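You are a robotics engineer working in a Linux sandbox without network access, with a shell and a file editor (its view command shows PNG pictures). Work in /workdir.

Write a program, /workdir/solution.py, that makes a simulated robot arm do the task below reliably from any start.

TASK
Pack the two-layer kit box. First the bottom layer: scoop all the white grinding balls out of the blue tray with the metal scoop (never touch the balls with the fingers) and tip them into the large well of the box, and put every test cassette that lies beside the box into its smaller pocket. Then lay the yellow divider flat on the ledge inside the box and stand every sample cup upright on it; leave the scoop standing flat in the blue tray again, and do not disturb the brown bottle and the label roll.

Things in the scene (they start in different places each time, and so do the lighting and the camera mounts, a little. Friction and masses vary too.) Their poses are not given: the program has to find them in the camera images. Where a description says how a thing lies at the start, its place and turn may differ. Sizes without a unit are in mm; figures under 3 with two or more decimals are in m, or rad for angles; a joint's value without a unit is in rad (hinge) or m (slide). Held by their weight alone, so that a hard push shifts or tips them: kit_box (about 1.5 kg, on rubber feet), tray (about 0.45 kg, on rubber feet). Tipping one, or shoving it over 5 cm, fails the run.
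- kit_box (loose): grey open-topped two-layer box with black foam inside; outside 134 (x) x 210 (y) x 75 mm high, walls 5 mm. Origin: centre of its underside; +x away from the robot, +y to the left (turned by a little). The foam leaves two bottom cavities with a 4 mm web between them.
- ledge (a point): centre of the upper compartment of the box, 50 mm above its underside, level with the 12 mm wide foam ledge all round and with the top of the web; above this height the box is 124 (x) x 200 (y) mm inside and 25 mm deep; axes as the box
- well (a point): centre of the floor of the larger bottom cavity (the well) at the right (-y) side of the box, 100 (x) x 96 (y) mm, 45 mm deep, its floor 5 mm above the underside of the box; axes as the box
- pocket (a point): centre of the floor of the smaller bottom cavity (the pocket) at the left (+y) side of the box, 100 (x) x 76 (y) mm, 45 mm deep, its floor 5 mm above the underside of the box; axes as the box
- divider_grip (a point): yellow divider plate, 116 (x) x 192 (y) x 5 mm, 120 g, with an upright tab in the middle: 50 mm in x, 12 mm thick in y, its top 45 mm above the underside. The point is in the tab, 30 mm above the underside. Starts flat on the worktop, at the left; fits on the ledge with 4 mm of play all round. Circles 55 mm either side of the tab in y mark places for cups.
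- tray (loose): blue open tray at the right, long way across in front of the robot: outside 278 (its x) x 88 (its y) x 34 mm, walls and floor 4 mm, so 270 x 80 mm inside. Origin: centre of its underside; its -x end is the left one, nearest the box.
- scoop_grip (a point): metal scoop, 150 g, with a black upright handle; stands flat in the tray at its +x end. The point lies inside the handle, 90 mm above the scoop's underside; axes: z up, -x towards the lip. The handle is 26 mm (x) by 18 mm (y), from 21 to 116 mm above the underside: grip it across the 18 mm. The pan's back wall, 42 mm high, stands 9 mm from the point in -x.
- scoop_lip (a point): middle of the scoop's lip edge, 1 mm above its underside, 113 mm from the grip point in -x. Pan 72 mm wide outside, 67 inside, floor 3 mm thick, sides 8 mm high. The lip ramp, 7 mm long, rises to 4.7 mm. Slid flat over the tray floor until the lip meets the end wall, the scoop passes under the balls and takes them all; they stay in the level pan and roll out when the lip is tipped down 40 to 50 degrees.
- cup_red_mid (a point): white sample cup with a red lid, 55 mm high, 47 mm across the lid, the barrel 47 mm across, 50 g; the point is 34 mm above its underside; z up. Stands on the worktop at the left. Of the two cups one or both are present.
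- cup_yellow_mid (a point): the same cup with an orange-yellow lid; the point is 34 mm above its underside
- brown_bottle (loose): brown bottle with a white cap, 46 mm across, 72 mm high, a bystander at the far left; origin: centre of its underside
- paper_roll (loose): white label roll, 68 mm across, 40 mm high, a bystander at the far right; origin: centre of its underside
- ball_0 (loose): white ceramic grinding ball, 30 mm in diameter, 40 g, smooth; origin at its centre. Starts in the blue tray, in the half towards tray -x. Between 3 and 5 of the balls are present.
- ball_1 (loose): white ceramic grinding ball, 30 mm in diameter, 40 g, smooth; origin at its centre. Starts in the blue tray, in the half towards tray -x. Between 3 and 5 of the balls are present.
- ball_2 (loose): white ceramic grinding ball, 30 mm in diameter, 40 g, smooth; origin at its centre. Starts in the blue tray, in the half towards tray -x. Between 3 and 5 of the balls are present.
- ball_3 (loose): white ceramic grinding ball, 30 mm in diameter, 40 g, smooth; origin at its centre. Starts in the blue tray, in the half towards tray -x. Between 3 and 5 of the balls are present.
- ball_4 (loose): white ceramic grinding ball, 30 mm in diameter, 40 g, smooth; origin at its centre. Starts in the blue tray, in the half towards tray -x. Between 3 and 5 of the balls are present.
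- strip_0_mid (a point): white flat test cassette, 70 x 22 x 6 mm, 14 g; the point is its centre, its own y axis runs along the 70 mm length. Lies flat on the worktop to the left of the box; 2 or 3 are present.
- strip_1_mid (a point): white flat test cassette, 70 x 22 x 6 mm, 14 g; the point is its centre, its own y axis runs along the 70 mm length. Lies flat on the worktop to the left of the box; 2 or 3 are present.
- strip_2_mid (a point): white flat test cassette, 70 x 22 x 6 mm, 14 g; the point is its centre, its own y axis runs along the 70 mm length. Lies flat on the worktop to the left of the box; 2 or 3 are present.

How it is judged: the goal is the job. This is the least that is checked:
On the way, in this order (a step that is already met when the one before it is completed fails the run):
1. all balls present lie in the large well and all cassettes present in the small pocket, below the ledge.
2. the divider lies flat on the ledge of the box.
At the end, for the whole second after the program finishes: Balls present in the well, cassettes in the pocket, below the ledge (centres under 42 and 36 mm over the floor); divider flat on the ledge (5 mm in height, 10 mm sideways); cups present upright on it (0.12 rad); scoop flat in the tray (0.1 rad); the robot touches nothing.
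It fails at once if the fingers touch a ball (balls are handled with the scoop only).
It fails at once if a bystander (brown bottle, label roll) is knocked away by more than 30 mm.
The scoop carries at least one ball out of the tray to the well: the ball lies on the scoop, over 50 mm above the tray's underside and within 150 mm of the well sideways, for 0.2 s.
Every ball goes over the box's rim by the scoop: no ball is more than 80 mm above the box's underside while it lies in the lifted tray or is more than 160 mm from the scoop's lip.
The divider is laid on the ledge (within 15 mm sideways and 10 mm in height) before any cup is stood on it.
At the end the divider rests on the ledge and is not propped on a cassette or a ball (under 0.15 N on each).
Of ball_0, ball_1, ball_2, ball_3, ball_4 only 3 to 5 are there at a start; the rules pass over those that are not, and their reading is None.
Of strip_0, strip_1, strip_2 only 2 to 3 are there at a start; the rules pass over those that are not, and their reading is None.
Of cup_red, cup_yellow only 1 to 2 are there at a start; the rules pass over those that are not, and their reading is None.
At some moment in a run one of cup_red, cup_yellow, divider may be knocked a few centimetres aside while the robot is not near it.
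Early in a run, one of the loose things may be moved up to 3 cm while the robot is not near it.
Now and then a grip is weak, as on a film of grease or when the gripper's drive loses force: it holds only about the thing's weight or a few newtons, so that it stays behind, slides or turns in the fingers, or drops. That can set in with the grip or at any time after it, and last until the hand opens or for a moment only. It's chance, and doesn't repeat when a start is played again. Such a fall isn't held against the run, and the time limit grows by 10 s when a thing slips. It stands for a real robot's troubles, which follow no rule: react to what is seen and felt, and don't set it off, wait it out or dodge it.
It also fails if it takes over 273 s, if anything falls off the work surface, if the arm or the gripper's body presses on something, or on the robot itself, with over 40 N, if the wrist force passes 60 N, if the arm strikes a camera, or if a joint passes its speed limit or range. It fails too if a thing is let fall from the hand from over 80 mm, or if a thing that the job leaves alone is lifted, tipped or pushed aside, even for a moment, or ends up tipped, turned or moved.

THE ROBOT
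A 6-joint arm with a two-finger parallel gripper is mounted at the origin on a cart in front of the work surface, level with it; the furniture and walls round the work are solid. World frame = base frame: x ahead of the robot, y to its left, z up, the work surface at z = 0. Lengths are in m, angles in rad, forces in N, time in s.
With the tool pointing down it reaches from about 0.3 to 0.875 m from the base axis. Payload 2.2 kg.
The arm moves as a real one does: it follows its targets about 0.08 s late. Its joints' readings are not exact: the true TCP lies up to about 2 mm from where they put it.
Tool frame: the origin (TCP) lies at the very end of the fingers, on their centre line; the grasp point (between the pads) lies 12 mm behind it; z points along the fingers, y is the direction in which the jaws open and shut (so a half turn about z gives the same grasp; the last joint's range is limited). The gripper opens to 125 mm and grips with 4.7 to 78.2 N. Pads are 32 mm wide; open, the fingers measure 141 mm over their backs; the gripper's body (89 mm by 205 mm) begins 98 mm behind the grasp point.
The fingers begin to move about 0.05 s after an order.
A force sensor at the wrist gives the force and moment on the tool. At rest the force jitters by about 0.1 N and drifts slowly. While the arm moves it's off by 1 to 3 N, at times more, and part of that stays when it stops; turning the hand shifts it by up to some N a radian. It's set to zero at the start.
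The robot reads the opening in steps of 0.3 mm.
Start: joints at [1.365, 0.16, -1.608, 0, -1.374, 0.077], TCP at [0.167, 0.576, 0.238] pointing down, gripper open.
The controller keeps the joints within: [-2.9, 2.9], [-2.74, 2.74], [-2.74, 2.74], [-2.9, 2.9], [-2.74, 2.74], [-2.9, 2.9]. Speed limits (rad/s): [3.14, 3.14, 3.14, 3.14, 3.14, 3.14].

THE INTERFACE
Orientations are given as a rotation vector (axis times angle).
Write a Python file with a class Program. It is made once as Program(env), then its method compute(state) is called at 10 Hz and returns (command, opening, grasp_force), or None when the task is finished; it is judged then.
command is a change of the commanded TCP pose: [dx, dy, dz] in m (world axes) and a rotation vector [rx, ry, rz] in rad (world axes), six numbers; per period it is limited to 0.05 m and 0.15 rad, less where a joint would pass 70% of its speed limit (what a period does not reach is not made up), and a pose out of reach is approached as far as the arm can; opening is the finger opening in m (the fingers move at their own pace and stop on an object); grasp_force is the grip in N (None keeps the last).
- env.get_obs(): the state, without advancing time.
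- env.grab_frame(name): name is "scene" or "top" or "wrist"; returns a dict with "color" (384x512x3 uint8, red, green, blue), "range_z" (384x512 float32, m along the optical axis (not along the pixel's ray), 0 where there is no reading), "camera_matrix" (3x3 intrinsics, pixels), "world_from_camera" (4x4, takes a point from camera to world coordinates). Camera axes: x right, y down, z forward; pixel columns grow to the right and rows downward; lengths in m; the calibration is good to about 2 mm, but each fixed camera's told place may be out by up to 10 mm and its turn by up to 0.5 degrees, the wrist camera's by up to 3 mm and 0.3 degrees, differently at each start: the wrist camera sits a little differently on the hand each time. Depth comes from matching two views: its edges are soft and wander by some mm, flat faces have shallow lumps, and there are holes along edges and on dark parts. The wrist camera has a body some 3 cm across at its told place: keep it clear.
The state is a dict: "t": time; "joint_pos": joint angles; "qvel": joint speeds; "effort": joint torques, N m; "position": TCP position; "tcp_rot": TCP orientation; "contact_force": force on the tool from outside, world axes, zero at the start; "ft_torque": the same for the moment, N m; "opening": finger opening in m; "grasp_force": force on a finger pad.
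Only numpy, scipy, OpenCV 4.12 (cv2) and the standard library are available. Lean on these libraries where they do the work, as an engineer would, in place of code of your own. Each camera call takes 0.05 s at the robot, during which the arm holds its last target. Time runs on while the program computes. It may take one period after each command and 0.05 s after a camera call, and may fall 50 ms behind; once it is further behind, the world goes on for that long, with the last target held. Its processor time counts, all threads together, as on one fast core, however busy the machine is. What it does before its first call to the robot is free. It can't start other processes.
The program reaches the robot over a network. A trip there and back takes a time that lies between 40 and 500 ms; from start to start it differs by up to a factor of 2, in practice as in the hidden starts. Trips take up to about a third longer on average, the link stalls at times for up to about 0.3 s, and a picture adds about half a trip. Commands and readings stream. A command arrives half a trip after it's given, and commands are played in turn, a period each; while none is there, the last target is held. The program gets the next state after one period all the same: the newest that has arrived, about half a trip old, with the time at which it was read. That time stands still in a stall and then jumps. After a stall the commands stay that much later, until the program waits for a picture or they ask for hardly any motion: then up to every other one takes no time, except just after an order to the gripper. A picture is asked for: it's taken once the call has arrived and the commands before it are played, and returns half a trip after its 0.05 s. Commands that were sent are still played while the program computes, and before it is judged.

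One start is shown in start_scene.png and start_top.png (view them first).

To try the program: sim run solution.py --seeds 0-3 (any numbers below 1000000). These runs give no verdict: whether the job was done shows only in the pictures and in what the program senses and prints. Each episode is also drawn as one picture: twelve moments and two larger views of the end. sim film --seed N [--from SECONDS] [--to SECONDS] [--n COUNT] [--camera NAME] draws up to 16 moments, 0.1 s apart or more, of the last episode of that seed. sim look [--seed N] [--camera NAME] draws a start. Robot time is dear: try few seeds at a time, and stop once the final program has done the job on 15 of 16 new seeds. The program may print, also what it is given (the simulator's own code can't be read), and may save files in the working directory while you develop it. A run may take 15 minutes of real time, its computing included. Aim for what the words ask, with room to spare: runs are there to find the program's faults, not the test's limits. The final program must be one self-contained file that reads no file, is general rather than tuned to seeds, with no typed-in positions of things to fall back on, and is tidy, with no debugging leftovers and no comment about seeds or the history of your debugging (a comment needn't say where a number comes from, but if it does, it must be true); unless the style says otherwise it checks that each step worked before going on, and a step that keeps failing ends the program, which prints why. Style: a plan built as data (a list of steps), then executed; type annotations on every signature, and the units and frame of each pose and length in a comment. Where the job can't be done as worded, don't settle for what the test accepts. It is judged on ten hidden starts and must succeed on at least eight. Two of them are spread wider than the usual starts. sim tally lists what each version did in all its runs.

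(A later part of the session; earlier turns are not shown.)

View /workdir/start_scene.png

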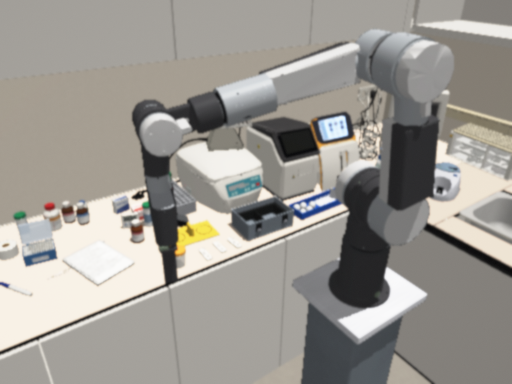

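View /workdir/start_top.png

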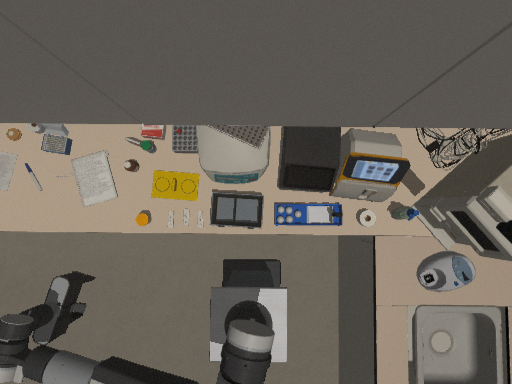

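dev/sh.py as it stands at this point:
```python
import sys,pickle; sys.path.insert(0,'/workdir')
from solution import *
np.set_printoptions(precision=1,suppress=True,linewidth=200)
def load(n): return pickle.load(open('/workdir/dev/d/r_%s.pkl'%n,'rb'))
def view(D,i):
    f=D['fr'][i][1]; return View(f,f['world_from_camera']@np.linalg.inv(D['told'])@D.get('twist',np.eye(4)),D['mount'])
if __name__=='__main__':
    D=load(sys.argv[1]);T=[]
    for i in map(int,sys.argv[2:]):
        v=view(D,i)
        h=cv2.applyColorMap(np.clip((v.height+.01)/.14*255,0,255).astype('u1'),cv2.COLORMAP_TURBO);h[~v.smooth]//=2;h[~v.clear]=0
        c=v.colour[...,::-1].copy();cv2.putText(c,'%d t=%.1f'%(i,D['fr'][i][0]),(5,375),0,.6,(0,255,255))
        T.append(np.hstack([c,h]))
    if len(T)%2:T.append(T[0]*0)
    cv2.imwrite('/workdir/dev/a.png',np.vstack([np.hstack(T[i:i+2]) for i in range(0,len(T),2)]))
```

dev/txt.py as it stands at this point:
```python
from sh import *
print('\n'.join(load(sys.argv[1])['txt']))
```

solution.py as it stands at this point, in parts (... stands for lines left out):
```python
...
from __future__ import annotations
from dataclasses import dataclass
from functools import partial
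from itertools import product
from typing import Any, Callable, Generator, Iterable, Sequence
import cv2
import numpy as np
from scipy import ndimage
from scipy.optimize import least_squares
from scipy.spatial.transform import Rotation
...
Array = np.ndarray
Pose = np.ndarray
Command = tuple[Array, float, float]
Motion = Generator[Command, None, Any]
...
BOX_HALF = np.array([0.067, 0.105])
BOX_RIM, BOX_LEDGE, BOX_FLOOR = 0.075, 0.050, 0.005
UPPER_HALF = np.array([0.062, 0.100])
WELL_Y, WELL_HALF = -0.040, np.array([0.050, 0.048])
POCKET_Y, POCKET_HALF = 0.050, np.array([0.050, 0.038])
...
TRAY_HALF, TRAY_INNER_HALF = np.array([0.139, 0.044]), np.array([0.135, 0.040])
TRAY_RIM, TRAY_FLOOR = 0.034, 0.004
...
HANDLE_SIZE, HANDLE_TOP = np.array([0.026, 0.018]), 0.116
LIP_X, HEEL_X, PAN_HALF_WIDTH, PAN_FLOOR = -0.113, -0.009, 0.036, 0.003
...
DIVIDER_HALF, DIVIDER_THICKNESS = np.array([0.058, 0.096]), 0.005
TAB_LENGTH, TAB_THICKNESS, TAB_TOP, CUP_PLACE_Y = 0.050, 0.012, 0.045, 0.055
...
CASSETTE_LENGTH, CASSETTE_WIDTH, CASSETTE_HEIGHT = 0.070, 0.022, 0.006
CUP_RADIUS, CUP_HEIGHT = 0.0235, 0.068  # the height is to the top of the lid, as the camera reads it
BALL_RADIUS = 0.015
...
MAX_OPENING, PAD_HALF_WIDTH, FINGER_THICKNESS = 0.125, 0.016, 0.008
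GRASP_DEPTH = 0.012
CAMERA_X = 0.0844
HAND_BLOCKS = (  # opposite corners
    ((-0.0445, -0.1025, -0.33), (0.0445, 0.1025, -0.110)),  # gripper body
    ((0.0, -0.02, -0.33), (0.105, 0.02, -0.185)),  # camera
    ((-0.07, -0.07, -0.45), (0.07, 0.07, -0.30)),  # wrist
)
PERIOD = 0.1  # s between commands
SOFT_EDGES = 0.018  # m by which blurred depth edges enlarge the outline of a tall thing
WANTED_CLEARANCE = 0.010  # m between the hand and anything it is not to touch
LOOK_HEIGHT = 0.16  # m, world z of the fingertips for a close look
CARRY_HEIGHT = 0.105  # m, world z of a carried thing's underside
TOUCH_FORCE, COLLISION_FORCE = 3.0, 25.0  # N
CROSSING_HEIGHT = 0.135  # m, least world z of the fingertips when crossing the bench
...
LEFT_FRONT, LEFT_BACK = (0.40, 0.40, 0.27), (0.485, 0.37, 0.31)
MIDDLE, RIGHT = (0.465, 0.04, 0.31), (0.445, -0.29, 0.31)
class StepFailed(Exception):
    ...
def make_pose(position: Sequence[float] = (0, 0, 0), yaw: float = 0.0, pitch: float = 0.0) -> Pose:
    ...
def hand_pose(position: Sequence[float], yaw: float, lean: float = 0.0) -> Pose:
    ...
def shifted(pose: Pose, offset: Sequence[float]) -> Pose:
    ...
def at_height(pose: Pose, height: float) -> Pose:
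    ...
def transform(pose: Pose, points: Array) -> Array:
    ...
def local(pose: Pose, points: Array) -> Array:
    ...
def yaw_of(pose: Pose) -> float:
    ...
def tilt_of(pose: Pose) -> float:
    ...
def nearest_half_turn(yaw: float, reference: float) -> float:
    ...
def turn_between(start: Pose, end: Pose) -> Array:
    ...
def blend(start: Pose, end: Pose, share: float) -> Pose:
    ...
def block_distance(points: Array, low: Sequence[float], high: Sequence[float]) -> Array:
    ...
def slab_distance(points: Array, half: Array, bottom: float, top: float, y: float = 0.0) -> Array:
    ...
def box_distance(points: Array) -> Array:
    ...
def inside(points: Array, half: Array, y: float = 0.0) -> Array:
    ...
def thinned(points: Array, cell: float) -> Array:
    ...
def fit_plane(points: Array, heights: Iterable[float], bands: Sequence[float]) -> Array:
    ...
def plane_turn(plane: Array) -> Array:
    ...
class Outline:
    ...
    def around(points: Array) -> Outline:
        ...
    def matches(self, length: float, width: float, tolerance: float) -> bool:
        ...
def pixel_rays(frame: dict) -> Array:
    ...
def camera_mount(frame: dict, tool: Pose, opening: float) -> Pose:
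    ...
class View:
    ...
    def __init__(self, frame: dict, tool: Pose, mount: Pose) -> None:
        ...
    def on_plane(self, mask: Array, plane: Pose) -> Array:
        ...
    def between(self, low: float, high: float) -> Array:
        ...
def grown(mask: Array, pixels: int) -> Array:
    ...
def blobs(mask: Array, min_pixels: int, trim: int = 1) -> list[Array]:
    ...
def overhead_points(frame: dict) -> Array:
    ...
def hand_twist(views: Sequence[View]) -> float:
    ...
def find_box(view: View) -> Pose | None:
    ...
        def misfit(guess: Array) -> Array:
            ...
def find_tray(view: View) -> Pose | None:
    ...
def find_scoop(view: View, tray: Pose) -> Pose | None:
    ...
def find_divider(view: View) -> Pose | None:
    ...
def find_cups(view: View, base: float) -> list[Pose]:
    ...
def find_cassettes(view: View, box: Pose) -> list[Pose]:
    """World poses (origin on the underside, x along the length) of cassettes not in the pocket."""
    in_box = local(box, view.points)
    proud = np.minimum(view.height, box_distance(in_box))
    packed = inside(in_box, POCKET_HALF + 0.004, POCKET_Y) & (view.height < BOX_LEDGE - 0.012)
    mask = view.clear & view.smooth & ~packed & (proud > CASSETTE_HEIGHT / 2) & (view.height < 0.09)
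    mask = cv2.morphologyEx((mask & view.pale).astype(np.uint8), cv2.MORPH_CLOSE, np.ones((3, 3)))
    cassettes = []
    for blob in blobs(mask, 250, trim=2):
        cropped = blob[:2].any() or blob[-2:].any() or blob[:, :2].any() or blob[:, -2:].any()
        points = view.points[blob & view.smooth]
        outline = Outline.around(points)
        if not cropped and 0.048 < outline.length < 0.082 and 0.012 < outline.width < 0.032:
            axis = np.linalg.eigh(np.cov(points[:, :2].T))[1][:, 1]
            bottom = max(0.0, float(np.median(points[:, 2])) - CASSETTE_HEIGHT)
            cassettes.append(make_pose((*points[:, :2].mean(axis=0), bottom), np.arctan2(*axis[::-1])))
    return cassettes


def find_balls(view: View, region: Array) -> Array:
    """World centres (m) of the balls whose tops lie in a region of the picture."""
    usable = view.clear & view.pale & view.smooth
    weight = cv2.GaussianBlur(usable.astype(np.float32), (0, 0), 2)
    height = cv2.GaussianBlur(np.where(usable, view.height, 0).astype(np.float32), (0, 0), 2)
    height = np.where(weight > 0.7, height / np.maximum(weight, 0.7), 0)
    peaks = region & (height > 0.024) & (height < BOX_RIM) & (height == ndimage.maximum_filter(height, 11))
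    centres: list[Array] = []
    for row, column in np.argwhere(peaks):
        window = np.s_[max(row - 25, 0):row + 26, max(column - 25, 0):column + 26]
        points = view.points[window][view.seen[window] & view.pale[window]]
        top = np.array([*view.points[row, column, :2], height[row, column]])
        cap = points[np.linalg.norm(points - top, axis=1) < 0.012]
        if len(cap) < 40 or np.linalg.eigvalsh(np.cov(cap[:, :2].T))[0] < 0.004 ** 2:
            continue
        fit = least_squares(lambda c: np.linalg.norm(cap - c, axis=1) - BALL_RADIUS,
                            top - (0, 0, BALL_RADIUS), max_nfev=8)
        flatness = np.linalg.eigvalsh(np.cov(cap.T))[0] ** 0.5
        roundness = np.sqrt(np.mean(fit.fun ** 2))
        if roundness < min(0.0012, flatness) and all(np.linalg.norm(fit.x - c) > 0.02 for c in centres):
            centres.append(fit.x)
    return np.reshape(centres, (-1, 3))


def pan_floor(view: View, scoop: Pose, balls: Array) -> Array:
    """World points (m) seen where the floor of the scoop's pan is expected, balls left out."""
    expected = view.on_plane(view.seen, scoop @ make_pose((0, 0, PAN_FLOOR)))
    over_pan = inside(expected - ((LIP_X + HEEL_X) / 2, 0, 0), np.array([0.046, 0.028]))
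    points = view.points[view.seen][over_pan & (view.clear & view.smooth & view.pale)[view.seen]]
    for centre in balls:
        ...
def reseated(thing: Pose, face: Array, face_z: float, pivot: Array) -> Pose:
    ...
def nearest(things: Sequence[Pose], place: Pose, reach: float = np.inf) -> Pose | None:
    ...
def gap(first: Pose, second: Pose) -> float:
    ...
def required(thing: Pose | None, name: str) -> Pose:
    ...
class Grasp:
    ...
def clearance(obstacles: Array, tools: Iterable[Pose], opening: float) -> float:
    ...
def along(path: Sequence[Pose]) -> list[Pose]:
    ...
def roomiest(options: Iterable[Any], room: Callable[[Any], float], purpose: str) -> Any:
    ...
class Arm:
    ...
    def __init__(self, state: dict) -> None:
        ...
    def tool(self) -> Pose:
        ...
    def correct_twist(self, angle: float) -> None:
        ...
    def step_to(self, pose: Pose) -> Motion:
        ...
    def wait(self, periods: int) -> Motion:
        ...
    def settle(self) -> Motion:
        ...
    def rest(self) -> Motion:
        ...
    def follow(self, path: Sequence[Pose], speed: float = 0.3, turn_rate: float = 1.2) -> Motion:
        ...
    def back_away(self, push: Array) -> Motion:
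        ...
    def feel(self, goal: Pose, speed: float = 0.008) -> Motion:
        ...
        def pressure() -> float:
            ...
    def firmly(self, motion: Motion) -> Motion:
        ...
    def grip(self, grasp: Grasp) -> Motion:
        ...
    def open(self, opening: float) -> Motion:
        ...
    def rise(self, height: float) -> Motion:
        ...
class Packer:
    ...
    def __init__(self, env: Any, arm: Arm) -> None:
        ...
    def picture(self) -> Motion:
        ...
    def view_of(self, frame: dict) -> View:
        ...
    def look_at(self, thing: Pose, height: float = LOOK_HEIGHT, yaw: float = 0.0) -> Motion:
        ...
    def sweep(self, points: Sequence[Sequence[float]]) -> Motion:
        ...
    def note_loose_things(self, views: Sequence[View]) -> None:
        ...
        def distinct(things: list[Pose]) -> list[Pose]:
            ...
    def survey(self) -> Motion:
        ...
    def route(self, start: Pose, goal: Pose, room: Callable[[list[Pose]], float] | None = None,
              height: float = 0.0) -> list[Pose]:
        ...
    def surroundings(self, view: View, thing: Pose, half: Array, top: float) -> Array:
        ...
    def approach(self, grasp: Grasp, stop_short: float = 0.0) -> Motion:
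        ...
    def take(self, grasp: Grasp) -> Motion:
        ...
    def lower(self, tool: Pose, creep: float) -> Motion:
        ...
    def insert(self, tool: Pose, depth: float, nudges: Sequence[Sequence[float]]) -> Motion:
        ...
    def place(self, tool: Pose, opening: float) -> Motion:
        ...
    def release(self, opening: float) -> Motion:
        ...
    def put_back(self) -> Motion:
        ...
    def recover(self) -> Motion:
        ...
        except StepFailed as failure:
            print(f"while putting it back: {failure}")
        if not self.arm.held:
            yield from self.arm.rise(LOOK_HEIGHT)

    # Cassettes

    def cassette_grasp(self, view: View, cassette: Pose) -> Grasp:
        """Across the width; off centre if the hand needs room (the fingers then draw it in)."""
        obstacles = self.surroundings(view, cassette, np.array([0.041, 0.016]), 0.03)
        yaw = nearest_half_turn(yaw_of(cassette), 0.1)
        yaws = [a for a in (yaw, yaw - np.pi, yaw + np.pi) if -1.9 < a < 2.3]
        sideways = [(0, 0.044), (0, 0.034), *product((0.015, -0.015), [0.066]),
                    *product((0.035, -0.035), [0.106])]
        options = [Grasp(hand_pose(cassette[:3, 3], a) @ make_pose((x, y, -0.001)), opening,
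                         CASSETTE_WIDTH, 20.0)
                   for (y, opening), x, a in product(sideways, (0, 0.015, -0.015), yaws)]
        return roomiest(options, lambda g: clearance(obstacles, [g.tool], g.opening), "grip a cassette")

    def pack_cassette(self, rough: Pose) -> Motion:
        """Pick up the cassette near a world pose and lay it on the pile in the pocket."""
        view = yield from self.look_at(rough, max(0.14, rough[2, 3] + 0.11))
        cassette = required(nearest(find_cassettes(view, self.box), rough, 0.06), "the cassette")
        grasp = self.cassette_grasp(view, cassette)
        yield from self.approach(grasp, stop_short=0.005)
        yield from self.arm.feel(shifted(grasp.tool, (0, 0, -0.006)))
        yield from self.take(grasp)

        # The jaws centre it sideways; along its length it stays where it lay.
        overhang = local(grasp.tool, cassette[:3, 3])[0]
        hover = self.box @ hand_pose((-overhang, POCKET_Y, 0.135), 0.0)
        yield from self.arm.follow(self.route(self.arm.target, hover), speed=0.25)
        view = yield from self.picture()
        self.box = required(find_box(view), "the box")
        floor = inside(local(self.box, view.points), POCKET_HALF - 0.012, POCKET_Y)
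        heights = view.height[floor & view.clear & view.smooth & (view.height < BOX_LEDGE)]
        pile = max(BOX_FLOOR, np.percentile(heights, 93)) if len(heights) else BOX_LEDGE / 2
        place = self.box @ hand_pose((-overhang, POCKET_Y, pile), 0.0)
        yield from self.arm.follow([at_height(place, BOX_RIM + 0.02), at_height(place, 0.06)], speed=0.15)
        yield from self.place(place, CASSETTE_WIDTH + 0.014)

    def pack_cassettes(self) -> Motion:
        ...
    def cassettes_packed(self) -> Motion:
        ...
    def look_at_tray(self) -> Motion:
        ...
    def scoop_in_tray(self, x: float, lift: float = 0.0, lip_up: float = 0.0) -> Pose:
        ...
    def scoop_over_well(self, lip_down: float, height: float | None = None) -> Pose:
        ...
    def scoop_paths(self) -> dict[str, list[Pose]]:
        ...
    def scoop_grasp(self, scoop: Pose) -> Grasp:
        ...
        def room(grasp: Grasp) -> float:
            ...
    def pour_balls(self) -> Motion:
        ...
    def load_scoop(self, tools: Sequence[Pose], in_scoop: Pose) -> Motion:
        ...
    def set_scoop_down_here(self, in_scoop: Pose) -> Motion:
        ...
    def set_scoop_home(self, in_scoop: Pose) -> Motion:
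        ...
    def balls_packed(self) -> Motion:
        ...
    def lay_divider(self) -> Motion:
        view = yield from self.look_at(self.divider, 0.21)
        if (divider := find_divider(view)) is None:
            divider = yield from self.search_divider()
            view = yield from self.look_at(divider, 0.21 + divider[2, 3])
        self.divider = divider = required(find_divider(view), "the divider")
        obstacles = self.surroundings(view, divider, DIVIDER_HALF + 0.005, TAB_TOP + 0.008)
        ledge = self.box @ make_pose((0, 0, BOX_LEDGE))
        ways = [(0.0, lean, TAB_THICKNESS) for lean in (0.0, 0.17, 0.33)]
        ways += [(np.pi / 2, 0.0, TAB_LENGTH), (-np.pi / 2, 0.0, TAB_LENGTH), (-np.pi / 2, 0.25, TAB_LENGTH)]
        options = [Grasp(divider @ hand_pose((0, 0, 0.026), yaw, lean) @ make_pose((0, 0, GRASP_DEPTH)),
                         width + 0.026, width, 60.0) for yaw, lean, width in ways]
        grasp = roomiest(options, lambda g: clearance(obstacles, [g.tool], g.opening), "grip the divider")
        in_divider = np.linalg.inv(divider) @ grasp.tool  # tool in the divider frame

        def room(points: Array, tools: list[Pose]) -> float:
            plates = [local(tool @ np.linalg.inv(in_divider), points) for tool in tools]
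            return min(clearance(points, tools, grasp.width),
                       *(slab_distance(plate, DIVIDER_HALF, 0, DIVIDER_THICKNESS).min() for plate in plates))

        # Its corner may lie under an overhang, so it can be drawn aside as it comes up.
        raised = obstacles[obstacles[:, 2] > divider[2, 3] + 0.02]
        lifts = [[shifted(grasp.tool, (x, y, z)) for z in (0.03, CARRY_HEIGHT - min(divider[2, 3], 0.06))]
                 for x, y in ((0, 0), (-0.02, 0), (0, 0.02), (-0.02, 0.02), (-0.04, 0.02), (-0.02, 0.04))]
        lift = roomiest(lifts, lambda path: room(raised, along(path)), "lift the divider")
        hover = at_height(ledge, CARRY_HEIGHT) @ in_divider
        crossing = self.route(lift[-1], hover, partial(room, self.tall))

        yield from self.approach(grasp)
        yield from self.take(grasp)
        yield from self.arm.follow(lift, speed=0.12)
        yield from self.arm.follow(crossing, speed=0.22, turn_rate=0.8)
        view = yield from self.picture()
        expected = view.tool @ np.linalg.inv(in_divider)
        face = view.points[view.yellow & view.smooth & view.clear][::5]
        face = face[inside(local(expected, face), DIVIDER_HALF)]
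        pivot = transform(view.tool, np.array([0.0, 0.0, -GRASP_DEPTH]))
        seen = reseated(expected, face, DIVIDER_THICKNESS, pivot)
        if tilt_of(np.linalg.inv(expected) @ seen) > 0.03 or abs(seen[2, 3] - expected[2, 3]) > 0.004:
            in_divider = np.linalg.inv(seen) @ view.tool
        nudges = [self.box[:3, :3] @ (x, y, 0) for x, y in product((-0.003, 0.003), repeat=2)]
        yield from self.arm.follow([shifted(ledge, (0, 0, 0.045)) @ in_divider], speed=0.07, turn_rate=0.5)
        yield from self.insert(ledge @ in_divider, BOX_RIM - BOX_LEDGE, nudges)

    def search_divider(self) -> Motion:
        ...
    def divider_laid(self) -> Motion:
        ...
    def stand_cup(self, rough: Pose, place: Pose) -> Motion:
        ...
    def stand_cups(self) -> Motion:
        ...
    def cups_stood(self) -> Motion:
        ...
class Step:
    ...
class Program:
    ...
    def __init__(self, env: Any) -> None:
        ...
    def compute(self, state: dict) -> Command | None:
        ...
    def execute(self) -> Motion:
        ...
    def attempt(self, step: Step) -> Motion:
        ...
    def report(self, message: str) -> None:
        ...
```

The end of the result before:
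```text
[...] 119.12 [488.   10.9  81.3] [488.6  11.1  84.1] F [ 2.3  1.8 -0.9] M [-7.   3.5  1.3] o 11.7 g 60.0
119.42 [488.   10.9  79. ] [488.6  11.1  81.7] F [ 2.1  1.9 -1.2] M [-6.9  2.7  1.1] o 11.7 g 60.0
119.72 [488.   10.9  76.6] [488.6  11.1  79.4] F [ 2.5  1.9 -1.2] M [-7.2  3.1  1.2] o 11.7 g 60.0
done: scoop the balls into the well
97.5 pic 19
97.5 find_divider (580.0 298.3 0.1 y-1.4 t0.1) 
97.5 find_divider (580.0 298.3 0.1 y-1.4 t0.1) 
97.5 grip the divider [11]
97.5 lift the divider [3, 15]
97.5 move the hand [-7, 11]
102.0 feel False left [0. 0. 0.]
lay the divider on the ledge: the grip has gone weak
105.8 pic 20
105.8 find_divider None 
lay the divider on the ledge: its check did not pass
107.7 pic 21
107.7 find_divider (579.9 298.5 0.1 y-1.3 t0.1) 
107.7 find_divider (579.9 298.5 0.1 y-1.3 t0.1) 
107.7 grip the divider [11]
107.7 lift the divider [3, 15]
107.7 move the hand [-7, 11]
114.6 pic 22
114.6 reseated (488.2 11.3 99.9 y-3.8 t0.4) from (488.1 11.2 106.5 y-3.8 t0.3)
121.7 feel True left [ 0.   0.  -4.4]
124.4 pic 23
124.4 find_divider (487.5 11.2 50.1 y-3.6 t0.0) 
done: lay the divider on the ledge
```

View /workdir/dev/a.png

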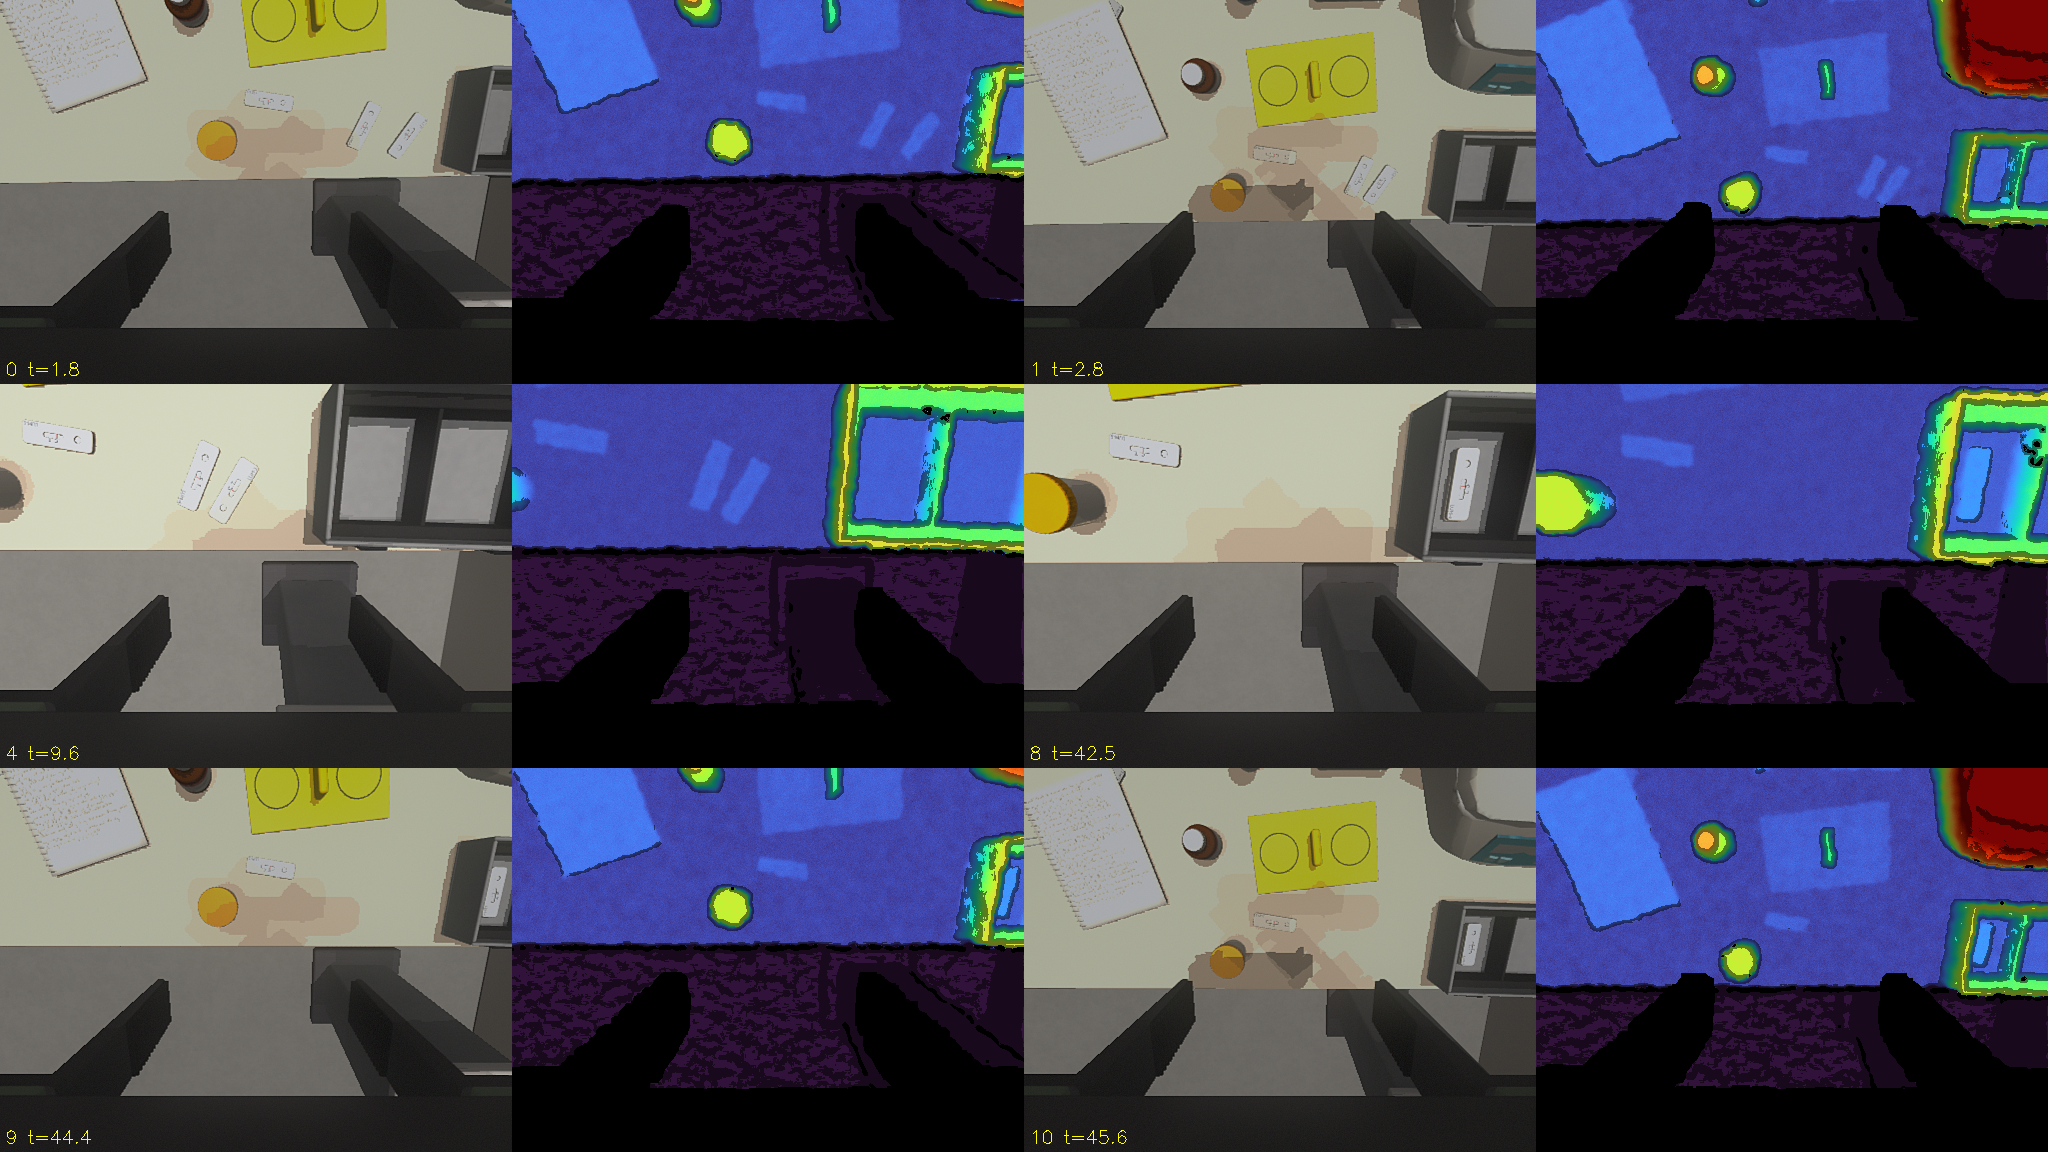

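```bash
cd /workdir; cat > dev/ed.py <<'E'
s=open('/workdir/solution.py').read()
def rep(a,b,n=1):
    global s
    assert s.count(a)==n,(s.count(a),a)
    s=s.replace(a,b)
def between(a,b,new):
    global s
    i=s.index(a);j=s.index(b,i);s=s[:i]+new+s[j:]
def save(): open('/workdir/solution.py','w').write(s)
E
cd dev; python3 - <<'E'
from ed import *
between("        outline = Outline.around(points)\n        if not cropped","def find_balls",'''        outline = Outline.around(points)
        bottom = max(0.0, float(np.median(points[:, 2])) - CASSETTE_HEIGHT)
        if cropped or not 0.048 < outline.length < 0.16 or not 0.012 < outline.width < 0.11:
            continue
        if outline.length < 0.082 and outline.width < 0.032:
            axis = np.linalg.eigh(np.cov(points[:, :2].T))[1][:, 1]
            cassettes.append(make_pose((*points[:, :2].mean(axis=0), bottom), np.arctan2(*axis[::-1])))
        elif bottom < 0.002:
            cassettes += split_cassettes(points, outline.centre)
    return cassettes


def split_cassettes(points: Array, centre: Array) -> list[Pose]:
    """World poses of touching cassettes, matched one at a time to the world points (m) on them."""
    cell, reach = 0.001, 130
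    patch = np.zeros((2 * reach, 2 * reach), np.uint8)
    columns, rows = ((points[:, :2] - centre) / cell + reach).astype(int).T
    patch[rows, columns] = 1
    patch = cv2.morphologyEx(patch, cv2.MORPH_CLOSE, np.ones((5, 5))).astype(np.float32)
    half = np.array([CASSETTE_LENGTH, CASSETTE_WIDTH]) / 2
    offsets = np.dstack([*np.mgrid[-45:46, -45:46][::-1] * cell, np.zeros((91, 91))])
    templates = {}
    for yaw in np.radians(np.arange(0, 180, 4)):
        turned = local(make_pose(yaw=yaw), offsets)
        templates[yaw] = (1.5 * inside(turned, half) - 0.5 * inside(turned, half + 0.004)).astype(np.float32)
    cassettes = []
    while True:
        peaks = {yaw: cv2.minMaxLoc(cv2.matchTemplate(patch, template, cv2.TM_CCORR))
                 for yaw, template in templates.items()}
        yaw = max(peaks, key=lambda angle: peaks[angle][1])
        _, score, _, (column, row) = peaks[yaw]
        if score < 0.62 * CASSETTE_LENGTH * CASSETTE_WIDTH / cell ** 2:
            return cassettes
        patch[row:row + 91, column:column + 91][templates[yaw] > 0] = 0
        cassettes.append(make_pose((*(centre + (np.array([column, row]) + 45 - reach) * cell), 0), yaw))


''')
between("    def cassette_grasp","        # The jaws centre it",'''    def cassette_grasp(self, obstacles: Array, cassette: Pose, lengthwise: bool = False) -> Grasp:
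        """Across its width or length; off centre if the hand needs room (the fingers draw it in)."""
        width = CASSETTE_LENGTH if lengthwise else CASSETTE_WIDTH
        yaw = nearest_half_turn(yaw_of(cassette) + lengthwise * np.pi / 2, 0.1)
        yaws = [a for a in (yaw, yaw - np.pi, yaw + np.pi) if -1.9 < a < 2.3]
        ways = [(0, 0.022), (0, 0.012), *((y, 2 * abs(y) + 0.014) for y in (0.012, -0.012, 0.035, -0.035))]
        options = [Grasp(hand_pose(cassette[:3, 3], a) @ make_pose((x, y, -0.001)), width + play, width, 20.0)
                   for (y, play), x, a in product(ways, (0, 0.014, -0.014), yaws) if width + play < MAX_OPENING]
        return roomiest(options, lambda g: clearance(obstacles, [g.tool], g.opening), "grip a cassette")

    def take_flat(self, grasp: Grasp) -> Motion:
        """Feel for the surface beside a thin thing, then take it with the very fingertips."""
        yield from self.approach(grasp, stop_short=0.005)
        yield from self.arm.feel(shifted(grasp.tool, (0, 0, -0.006)))
        yield from self.take(grasp)

    def free_cassette(self, obstacles: Array, cassette: Pose) -> Motion:
        """Move a hemmed-in cassette sideways by its ends, and return its new world pose."""
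        grasp = self.cassette_grasp(obstacles, cassette, lengthwise=True)

        def room(y: float) -> float:
            moved = cassette @ make_pose((0, y, 0))
            points = local(moved, obstacles)
            spare = slab_distance(points, np.array([CASSETTE_LENGTH, CASSETTE_WIDTH]) / 2, 0, 0.1).min()
            hand = shifted(grasp.tool, (moved - cassette)[:3, 3])
            return min(spare - 0.006, clearance(obstacles, [hand], grasp.opening))

        moved = cassette @ make_pose((0, roomiest((0.018, -0.018, 0.026, -0.026), room, "free a cassette"), 0))
        yield from self.take_flat(grasp)
        yield from self.place(moved @ make_pose((0, 0, 0.001)) @ np.linalg.inv(cassette) @ grasp.tool, grasp.opening)
        return moved

    def pack_cassette(self, rough: Pose) -> Motion:
        """Pick up the cassette near a world pose and lay it on the pile in the pocket."""
        for last_chance in (False, True):
            view = yield from self.look_at(rough, max(0.14, rough[2, 3] + 0.11))
            cassette = required(nearest(find_cassettes(view, self.box), rough, 0.06), "the cassette")
            obstacles = self.surroundings(view, cassette, np.array([0.039, 0.014]), 0.03)
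            try:
                grasp = self.cassette_grasp(obstacles, cassette)
                break
            except StepFailed:
                if last_chance:
                    raise
                rough = yield from self.free_cassette(obstacles, cassette)
        yield from self.take_flat(grasp)

''')
between("        lifts = [[","        lift = roomiest",'''        sidesteps = sorted(product(np.arange(0, -0.09, -0.02), np.arange(-0.02, 0.07, 0.02)), key=np.linalg.norm)
        heights = (0.015, CARRY_HEIGHT - min(divider[2, 3], 0.06))
        lifts = [[shifted(grasp.tool, (x, y, z)) for z in heights] for x, y in sidesteps]
''')
rep('''        view = yield from self.look_at(self.divider, 0.21)
        if (divider := find_divider(view)) is None:
            divider = yield from self.search_divider()
            view = yield from self.look_at(divider, 0.21 + divider[2, 3])
        self.divider = divider = required(find_divider(view), "the divider")
''','''        """Lift the divider by its tab, see how it sits in the hand, and lower it onto the ledge."""
        view = yield from self.look_at(self.divider, 0.21 + self.divider[2, 3])
        if (divider := find_divider(view)) is None:
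            rough = yield from self.search_divider()
            view = yield from self.look_at(rough, 0.21 + rough[2, 3])
            divider = required(find_divider(view), "the divider")
        self.divider = divider
''')
save()
E
cat > t7.py <<'E'
from sh import *
import time
rng=np.random.default_rng(0)
for A,B in [((0,0,0),(0,.0225,0)),((0,0,.3),(.02,.035,.1)),((0,0,0),(0,.046,1.57)),((0,0,1),(.07*np.cos(1),.07*np.sin(1),1))]:
    g=np.dstack([*np.mgrid[-.1:.1:.0012,-.1:.1:.0012],np.zeros((167,167))]).reshape(-1,3)
    m=np.any([inside(local(make_pose((*c[:2],0),c[2]),g),np.array([.035,.011])) for c in (A,B)],0)
    t=time.time();r=split_cassettes(g[m],Outline.around(g[m]).centre);print([(p[:2,3]*1e3,round(yaw_of(p),2)) for p in r],time.time()-t)
E
python3 t7.py; cd ..; sim run dev/dbg.py --seeds 15,0,1,2,3,5,18,19
```

```text
[(array([0.2, 0.6]), 0.07), (array([-0.8, 22.6]), 0.07)] 0.18082571029663086
[(array([-0.3, -0.4]), 0.28), (array([19.7, 34.6]), 0.07)] 0.18364214897155762
[(array([-0.8, 45. ]), 1.54), (array([-0.8, -1. ]), 0.0)] 0.17255496978759766
[(array([36.9, 57.4]), 0.98), (array([-1.1, -1.6]), 0.98)] 0.12838268280029297
seed 15: ran (158.57 s, 1.69 s of it while the program computed)
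  peaks (forces smoothed over 0.04 s; joint_speed as a share of its limit): {'wrist_N': 18.69, 'joint_speed': 0.44}
  printed:
       6.0 s  done: survey the bench
      58.2 s  done: put the cassettes into the pocket
      90.8 s  done: scoop the balls into the well
     111.7 s  done: lay the divider on the ledge
     133.6 s  stand the cups on the divider: the grip has gone weak
     138.0 s  stand the cups on the divider: its check did not pass
     156.8 s  done: stand the cups on the divider
    log 3b26 twist 0.0173 ['61.0 work the scoop [8, 8, 31]', '92.5 grip the divider [-25, -24, -16, 24]']
    forces>20 []
    weak force 12 [130.3]
seed 0: ran (118.13 s, 3.54 s of it while the program computed)
  peaks (forces smoothed over 0.04 s; joint_speed as a share of its limit): {'wrist_N': 14.62, 'joint_speed': 0.5}
  printed:
       6.1 s  done: survey the bench
      48.2 s  put the cassettes into the pocket: its check did not pass
      51.1 s  put the cassettes into the pocket: the cassette is not in sight
      56.7 s  put the cassettes into the pocket: its check did not pass
      59.6 s  put the cassettes into the pocket: the cassette is not in sight
      65.2 s  done: put the cassettes into the pocket
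     100.4 s  done: scoop the balls into the well
     102.2 s  lay the divider on the ledge: there is no room to move the hand
     104.5 s  lay the divider on the ledge: its check did not pass
     106.2 s  lay the divider on the ledge: there is no room to move the hand
     108.4 s  lay the divider on the ledge: its check did not pass
     110.2 s  lay the divider on the ledge: there is no room to move the hand
     112.4 s  lay the divider on the ledge: its check did not pass
     114.2 s  lay the divider on the ledge: there is no room to move the hand
     116.5 s  lay the divider on the ledge: its check did not pass
     116.5 s  giving up after 4 tries to lay the divider on the ledge: its check did not pass
    log 7796 twist 0.0196 ['68.6 work the scoop [-32, -29, -3, 25]', '102.2 grip the divider [10]', '106.2 grip the divider [10]', '110.2 grip the divider [10, 21]', '114.2 grip the divider [10]']
    forces>20 [(31.3, 21)]
seed 1: ran (164.66 s, 1.48 s of it while the program computed)
  peaks (forces smoothed over 0.04 s; joint_speed as a share of its limit): {'wrist_N': 18.97, 'joint_speed': 0.5}
  printed:
       6.0 s  done: survey the bench
      35.5 s  put the cassettes into the pocket: the grip has gone weak
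      40.3 s  put the cassettes into the pocket: its check did not pass
      76.5 s  done: put the cassettes into the pocket
     110.2 s  done: scoop the balls into the well
     128.4 s  done: lay the divider on the ledge
     162.9 s  done: stand the cups on the divider
    log d494 twist 0.0175 ['79.5 work the scoop [-5, 1, 16]', '112.0 grip the divider [50]']
    forces>20 [(141.2, 21)]
    weak force 25 [30.9]
seed 2: ran (124.5 s, 1.21 s of it while the program computed)
  peaks (forces smoothed over 0.04 s; joint_speed as a share of its limit): {'wrist_N': 19.0, 'joint_speed': 0.42}
  printed:
       6.2 s  done: survey the bench
      49.7 s  done: put the cassettes into the pocket
      83.2 s  done: scoop the balls into the well
     102.4 s  done: lay the divider on the ledge
     122.7 s  done: stand the cups on the divider
    log 38ec twist 0.01 ['52.9 work the scoop [5, 7, 44]', '85.3 grip the divider [50]']
    forces>20 []
seed 3: ran (151.78 s, 1.34 s of it while the program computed)
  peaks (forces smoothed over 0.04 s; joint_speed as a share of its limit): {'wrist_N': 17.16, 'joint_speed': 0.52}
  printed:
       6.0 s  done: survey the bench
      62.3 s  done: put the cassettes into the pocket
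      95.6 s  done: scoop the balls into the well
     113.6 s  done: lay the divider on the ledge
     150.0 s  done: stand the cups on the divider
    log 0753 twist 0.0183 ['65.4 work the scoop [-15, -13, 13]', '97.3 grip the divider [50]']
    forces>20 []
seed 5: ran (134.27 s, 1.75 s of it while the program computed)
  peaks (forces smoothed over 0.04 s; joint_speed as a share of its limit): {'wrist_N': 21.33, 'joint_speed': 0.43}
  printed:
       6.3 s  done: survey the bench
      60.4 s  done: put the cassettes into the pocket
      93.9 s  done: scoop the balls into the well
     113.4 s  done: lay the divider on the ledge
     132.5 s  done: stand the cups on the divider
    log 0da3 twist 0.0143 ['63.5 work the scoop [-19, -17, 9, 38]', '95.8 grip the divider [-6, 2, 14]']
    forces>20 [(36.1, 20), (110.3, 22)]
seed 18: ran (120.18 s, 1.35 s of it while the program computed)
  peaks (forces smoothed over 0.04 s; joint_speed as a share of its limit): {'wrist_N': 17.58, 'joint_speed': 0.45}
  printed:
       5.9 s  done: survey the bench
      47.9 s  done: put the cassettes into the pocket
      80.8 s  done: scoop the balls into the well
      99.4 s  done: lay the divider on the ledge
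     118.4 s  done: stand the cups on the divider
    log 620a twist 0.0159 ['50.8 work the scoop [-29, -24, 0, 28]', '82.7 grip the divider [16]']
    forces>20 []
seed 19: ran (144.41 s, 1.82 s of it while the program computed)
  peaks (forces smoothed over 0.04 s; joint_speed as a share of its limit): {'wrist_N': 16.67, 'joint_speed': 0.49}
  printed:
       6.0 s  done: survey the bench
      41.9 s  put the cassettes into the pocket: there is no room to grip a cassette
      47.6 s  done: put the cassettes into the pocket
      80.0 s  done: scoop the balls into the well
      98.0 s  done: lay the divider on the ledge
     119.8 s  stand the cups on the divider: the grip has gone weak
     123.8 s  stand the cups on the divider: its check did not pass
     142.7 s  done: stand the cups on the divider
    log 7520 twist 0.0113 ['50.5 work the scoop [-2, -2, 24]', '82.1 grip the divider [50]']
    forces>20 []
    weak force 12 [116.5]
seed 0 drawn, picture: /workdir/pics/film_33_0.png
seed 1 drawn, picture: /workdir/pics/film_33_1.png
seed 2 drawn, picture: /workdir/pics/film_33_2.png
seed 3 drawn, picture: /workdir/pics/film_33_3.png
seed 5 drawn, picture: /workdir/pics/film_33_5.png
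seed 15 drawn, picture: /workdir/pics/film_33_15.png
seed 18 drawn, picture: /workdir/pics/film_33_18.png
seed 19 drawn, picture: /workdir/pics/film_33_19.png
8 run
```

```bash
cd /workdir; python3 dev/txt.py 7796 | grep -v find_cups| sed -n '1,/done: put/p;/done: scoop/,/no room/p'; python3 dev/txt.py 7520 | grep -v find_cups| sed -n '1,/done: put/p'; python3 dev/sh.py 7796 1 8 9 10 11 23
```

View /workdir/dev/a.png

```text
1.7 pic 0
2.8 pic 1
4.5 pic 2
6.1 pic 3
6.1 find_box (463.3 64.0 0.0 y-5.6 t0.0) 
6.1 find_tray (481.4 -270.2 0.0 y-88.1 t0.0) 
6.1 find_divider (595.1 303.5 0.1 y-4.9 t0.1) 
6.1 find_cassettes ['(443.3 241.1 0.0 y-146.3 t0.0)', '(421.1 334.8 0.0 y118.8 t0.0)'] 
6.1 find_cassettes ['(444.2 241.5 0.0 y-142.7 t0.0)', '(420.7 333.9 0.0 y121.0 t0.0)'] 
6.1 find_cassettes ['(442.9 237.6 0.0 y-147.5 t0.0)', '(421.0 334.0 0.0 y120.3 t0.0)'] 
done: survey the bench
9.6 pic 4
9.6 find_cassettes ['(443.3 240.0 0.0 y-147.5 t0.0)', '(420.6 334.7 0.0 y120.0 t0.0)'] 
9.6 grip a cassette [34]
14.7 feel True left [ 0.   0.  -7.6]
17.4 pic 5
17.4 find_box (463.7 64.7 0.0 y-5.3 t0.0) 
23.2 feel True left [ 0.   0.  -7.4]
27.1 pic 6
27.1 find_cassettes ['(420.1 335.4 0.0 y120.2 t0.0)'] 
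27.1 grip a cassette [38]
32.3 feel True left [ 0. -0. -7.]
35.6 pic 7
35.6 find_box (463.5 64.5 0.0 y-5.3 t0.0) 
41.2 feel True left [ 0.   0.  -7.8]
44.8 pic 8
45.9 pic 9
48.2 pic 10
48.2 find_box (463.7 63.9 0.0 y-5.3 t0.0) 
48.2 find_cassettes ['(455.6 -166.3 24.4 y91.9 t0.0)'] 
48.2 find_cassettes [] 
48.2 find_cassettes [] 
put the cassettes into the pocket: its check did not pass
50.1 pic 11
50.1 find_cassettes ['(483.2 -281.1 0.0 y4.0 t0.0)', '(484.2 -303.1 0.0 y4.0 t0.0)', '(485.2 -325.1 0.0 y4.0 t0.0)', '(485.2 -347.1 0.0 y4.0 t0.0)', '(486.2 -366.1 0.0 y8.0 t0.0)'] 
put the cassettes into the pocket: the cassette is not in sight
53.4 pic 12
54.4 pic 13
56.7 pic 14
56.7 find_box (464.0 63.9 0.0 y-5.4 t0.0) 
56.7 find_cassettes ['(455.1 -165.7 24.4 y93.6 t0.0)'] 
56.7 find_cassettes [] 
56.7 find_cassettes [] 
put the cassettes into the pocket: its check did not pass
58.6 pic 15
58.6 find_cassettes ['(509.1 -303.9 0.0 y92.0 t0.0)', '(487.1 -303.9 0.0 y92.0 t0.0)', '(465.1 -304.9 0.0 y92.0 t0.0)', '(484.1 -350.9 0.0 y4.0 t0.0)'] 
put the cassettes into the pocket: the cassette is not in sight
61.8 pic 16
62.9 pic 17
65.2 pic 18
65.2 find_box (463.8 63.9 0.0 y-5.2 t0.0) 
65.2 find_cassettes [] 
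65.2 find_cassettes [] 
65.2 find_cassettes [] 
done: put the cassettes into the pocket
done: scoop the balls into the well
102.2 pic 25
102.2 find_divider (595.2 303.3 0.0 y-4.8 t0.1) 
102.2 grip the divider [10]
102.2 lift the divider [10]
102.2 move the hand [-6, -1, -1, -6, -1, -1, -5, -1, -1, -1, -1, -1]
lay the divider on the ledge: there is no room to move the hand
1.8 pic 0
2.8 pic 1
4.4 pic 2
6.0 pic 3
6.0 find_box (478.3 41.5 0.0 y-4.9 t0.0) 
6.0 find_tray (444.8 -237.9 0.0 y-89.4 t0.0) 
6.0 find_divider (575.7 419.9 0.1 y-23.4 t0.0) 
6.0 find_cassettes ['(515.5 261.5 0.0 y118.5 t0.0)', '(450.4 217.4 0.0 y-174.0 t0.0)'] 
6.0 find_cassettes ['(516.4 261.0 0.0 y118.1 t0.0)', '(449.8 217.2 0.0 y-176.4 t0.0)'] 
6.0 find_cassettes ['(420.7 -298.9 0.0 y88.0 t0.0)', '(442.7 -298.9 0.0 y88.0 t0.0)', '(464.7 -297.9 0.0 y88.0 t0.0)', '(443.7 -251.9 0.0 y4.0 t0.0)', '(515.9 256.7 0.0 y117.8 t0.0)', '(448.4 213.6 0.0 y-177.4 t0.0)'] 
done: survey the bench
9.5 pic 4
9.5 find_cassettes ['(515.3 259.9 0.0 y118.6 t0.0)', '(448.8 216.1 0.0 y-176.2 t0.0)'] 
9.5 grip a cassette [35]
13.8 feel True left [ 0.   0.  -6.9]
16.6 pic 5
16.6 find_box (479.2 42.3 0.0 y-4.6 t0.0) 
21.3 feel True left [ 0.   0.  -5.6]
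24.6 pic 6
24.6 find_cassettes ['(516.5 260.1 0.0 y119.0 t0.0)'] 
24.6 grip a cassette [21]
29.1 feel True left [ 0.   0.  -6.2]
32.1 pic 7
32.1 find_box (479.4 42.5 0.0 y-4.7 t0.0) 
37.2 feel True left [ 0.   0.  -7.3]
40.9 pic 8
40.9 find_cassettes ['(469.3 -269.1 0.0 y92.0 t0.0)', '(447.3 -270.1 0.0 y92.0 t0.0)', '(425.3 -270.1 0.0 y92.0 t0.0)', '(444.3 -317.1 0.0 y4.0 t0.0)'] 
40.9 grip a cassette [-7, -7, -6, -7, -7, -6, -7, -7, -6, -7, -7, -6, -18, -3, -15, -3, -19, -3, -3, -18, -3, -19, -3, -15, -38, -8, -36, -10, -38, -9, -8, -38, -9, -38, -10, -36]
40.9 grip a cassette [-10, -17, -10, -10, -17, -10, -10, -17, -10, -10, -17, -10]
put the cassettes into the pocket: there is no room to grip a cassette
44.4 pic 9
45.3 pic 10
47.6 pic 11
47.6 find_box (478.6 41.7 0.0 y-4.6 t0.0) 
47.6 find_cassettes [] 
47.6 find_cassettes [] 
47.6 find_cassettes [] 
done: put the cassettes into the pocket
```

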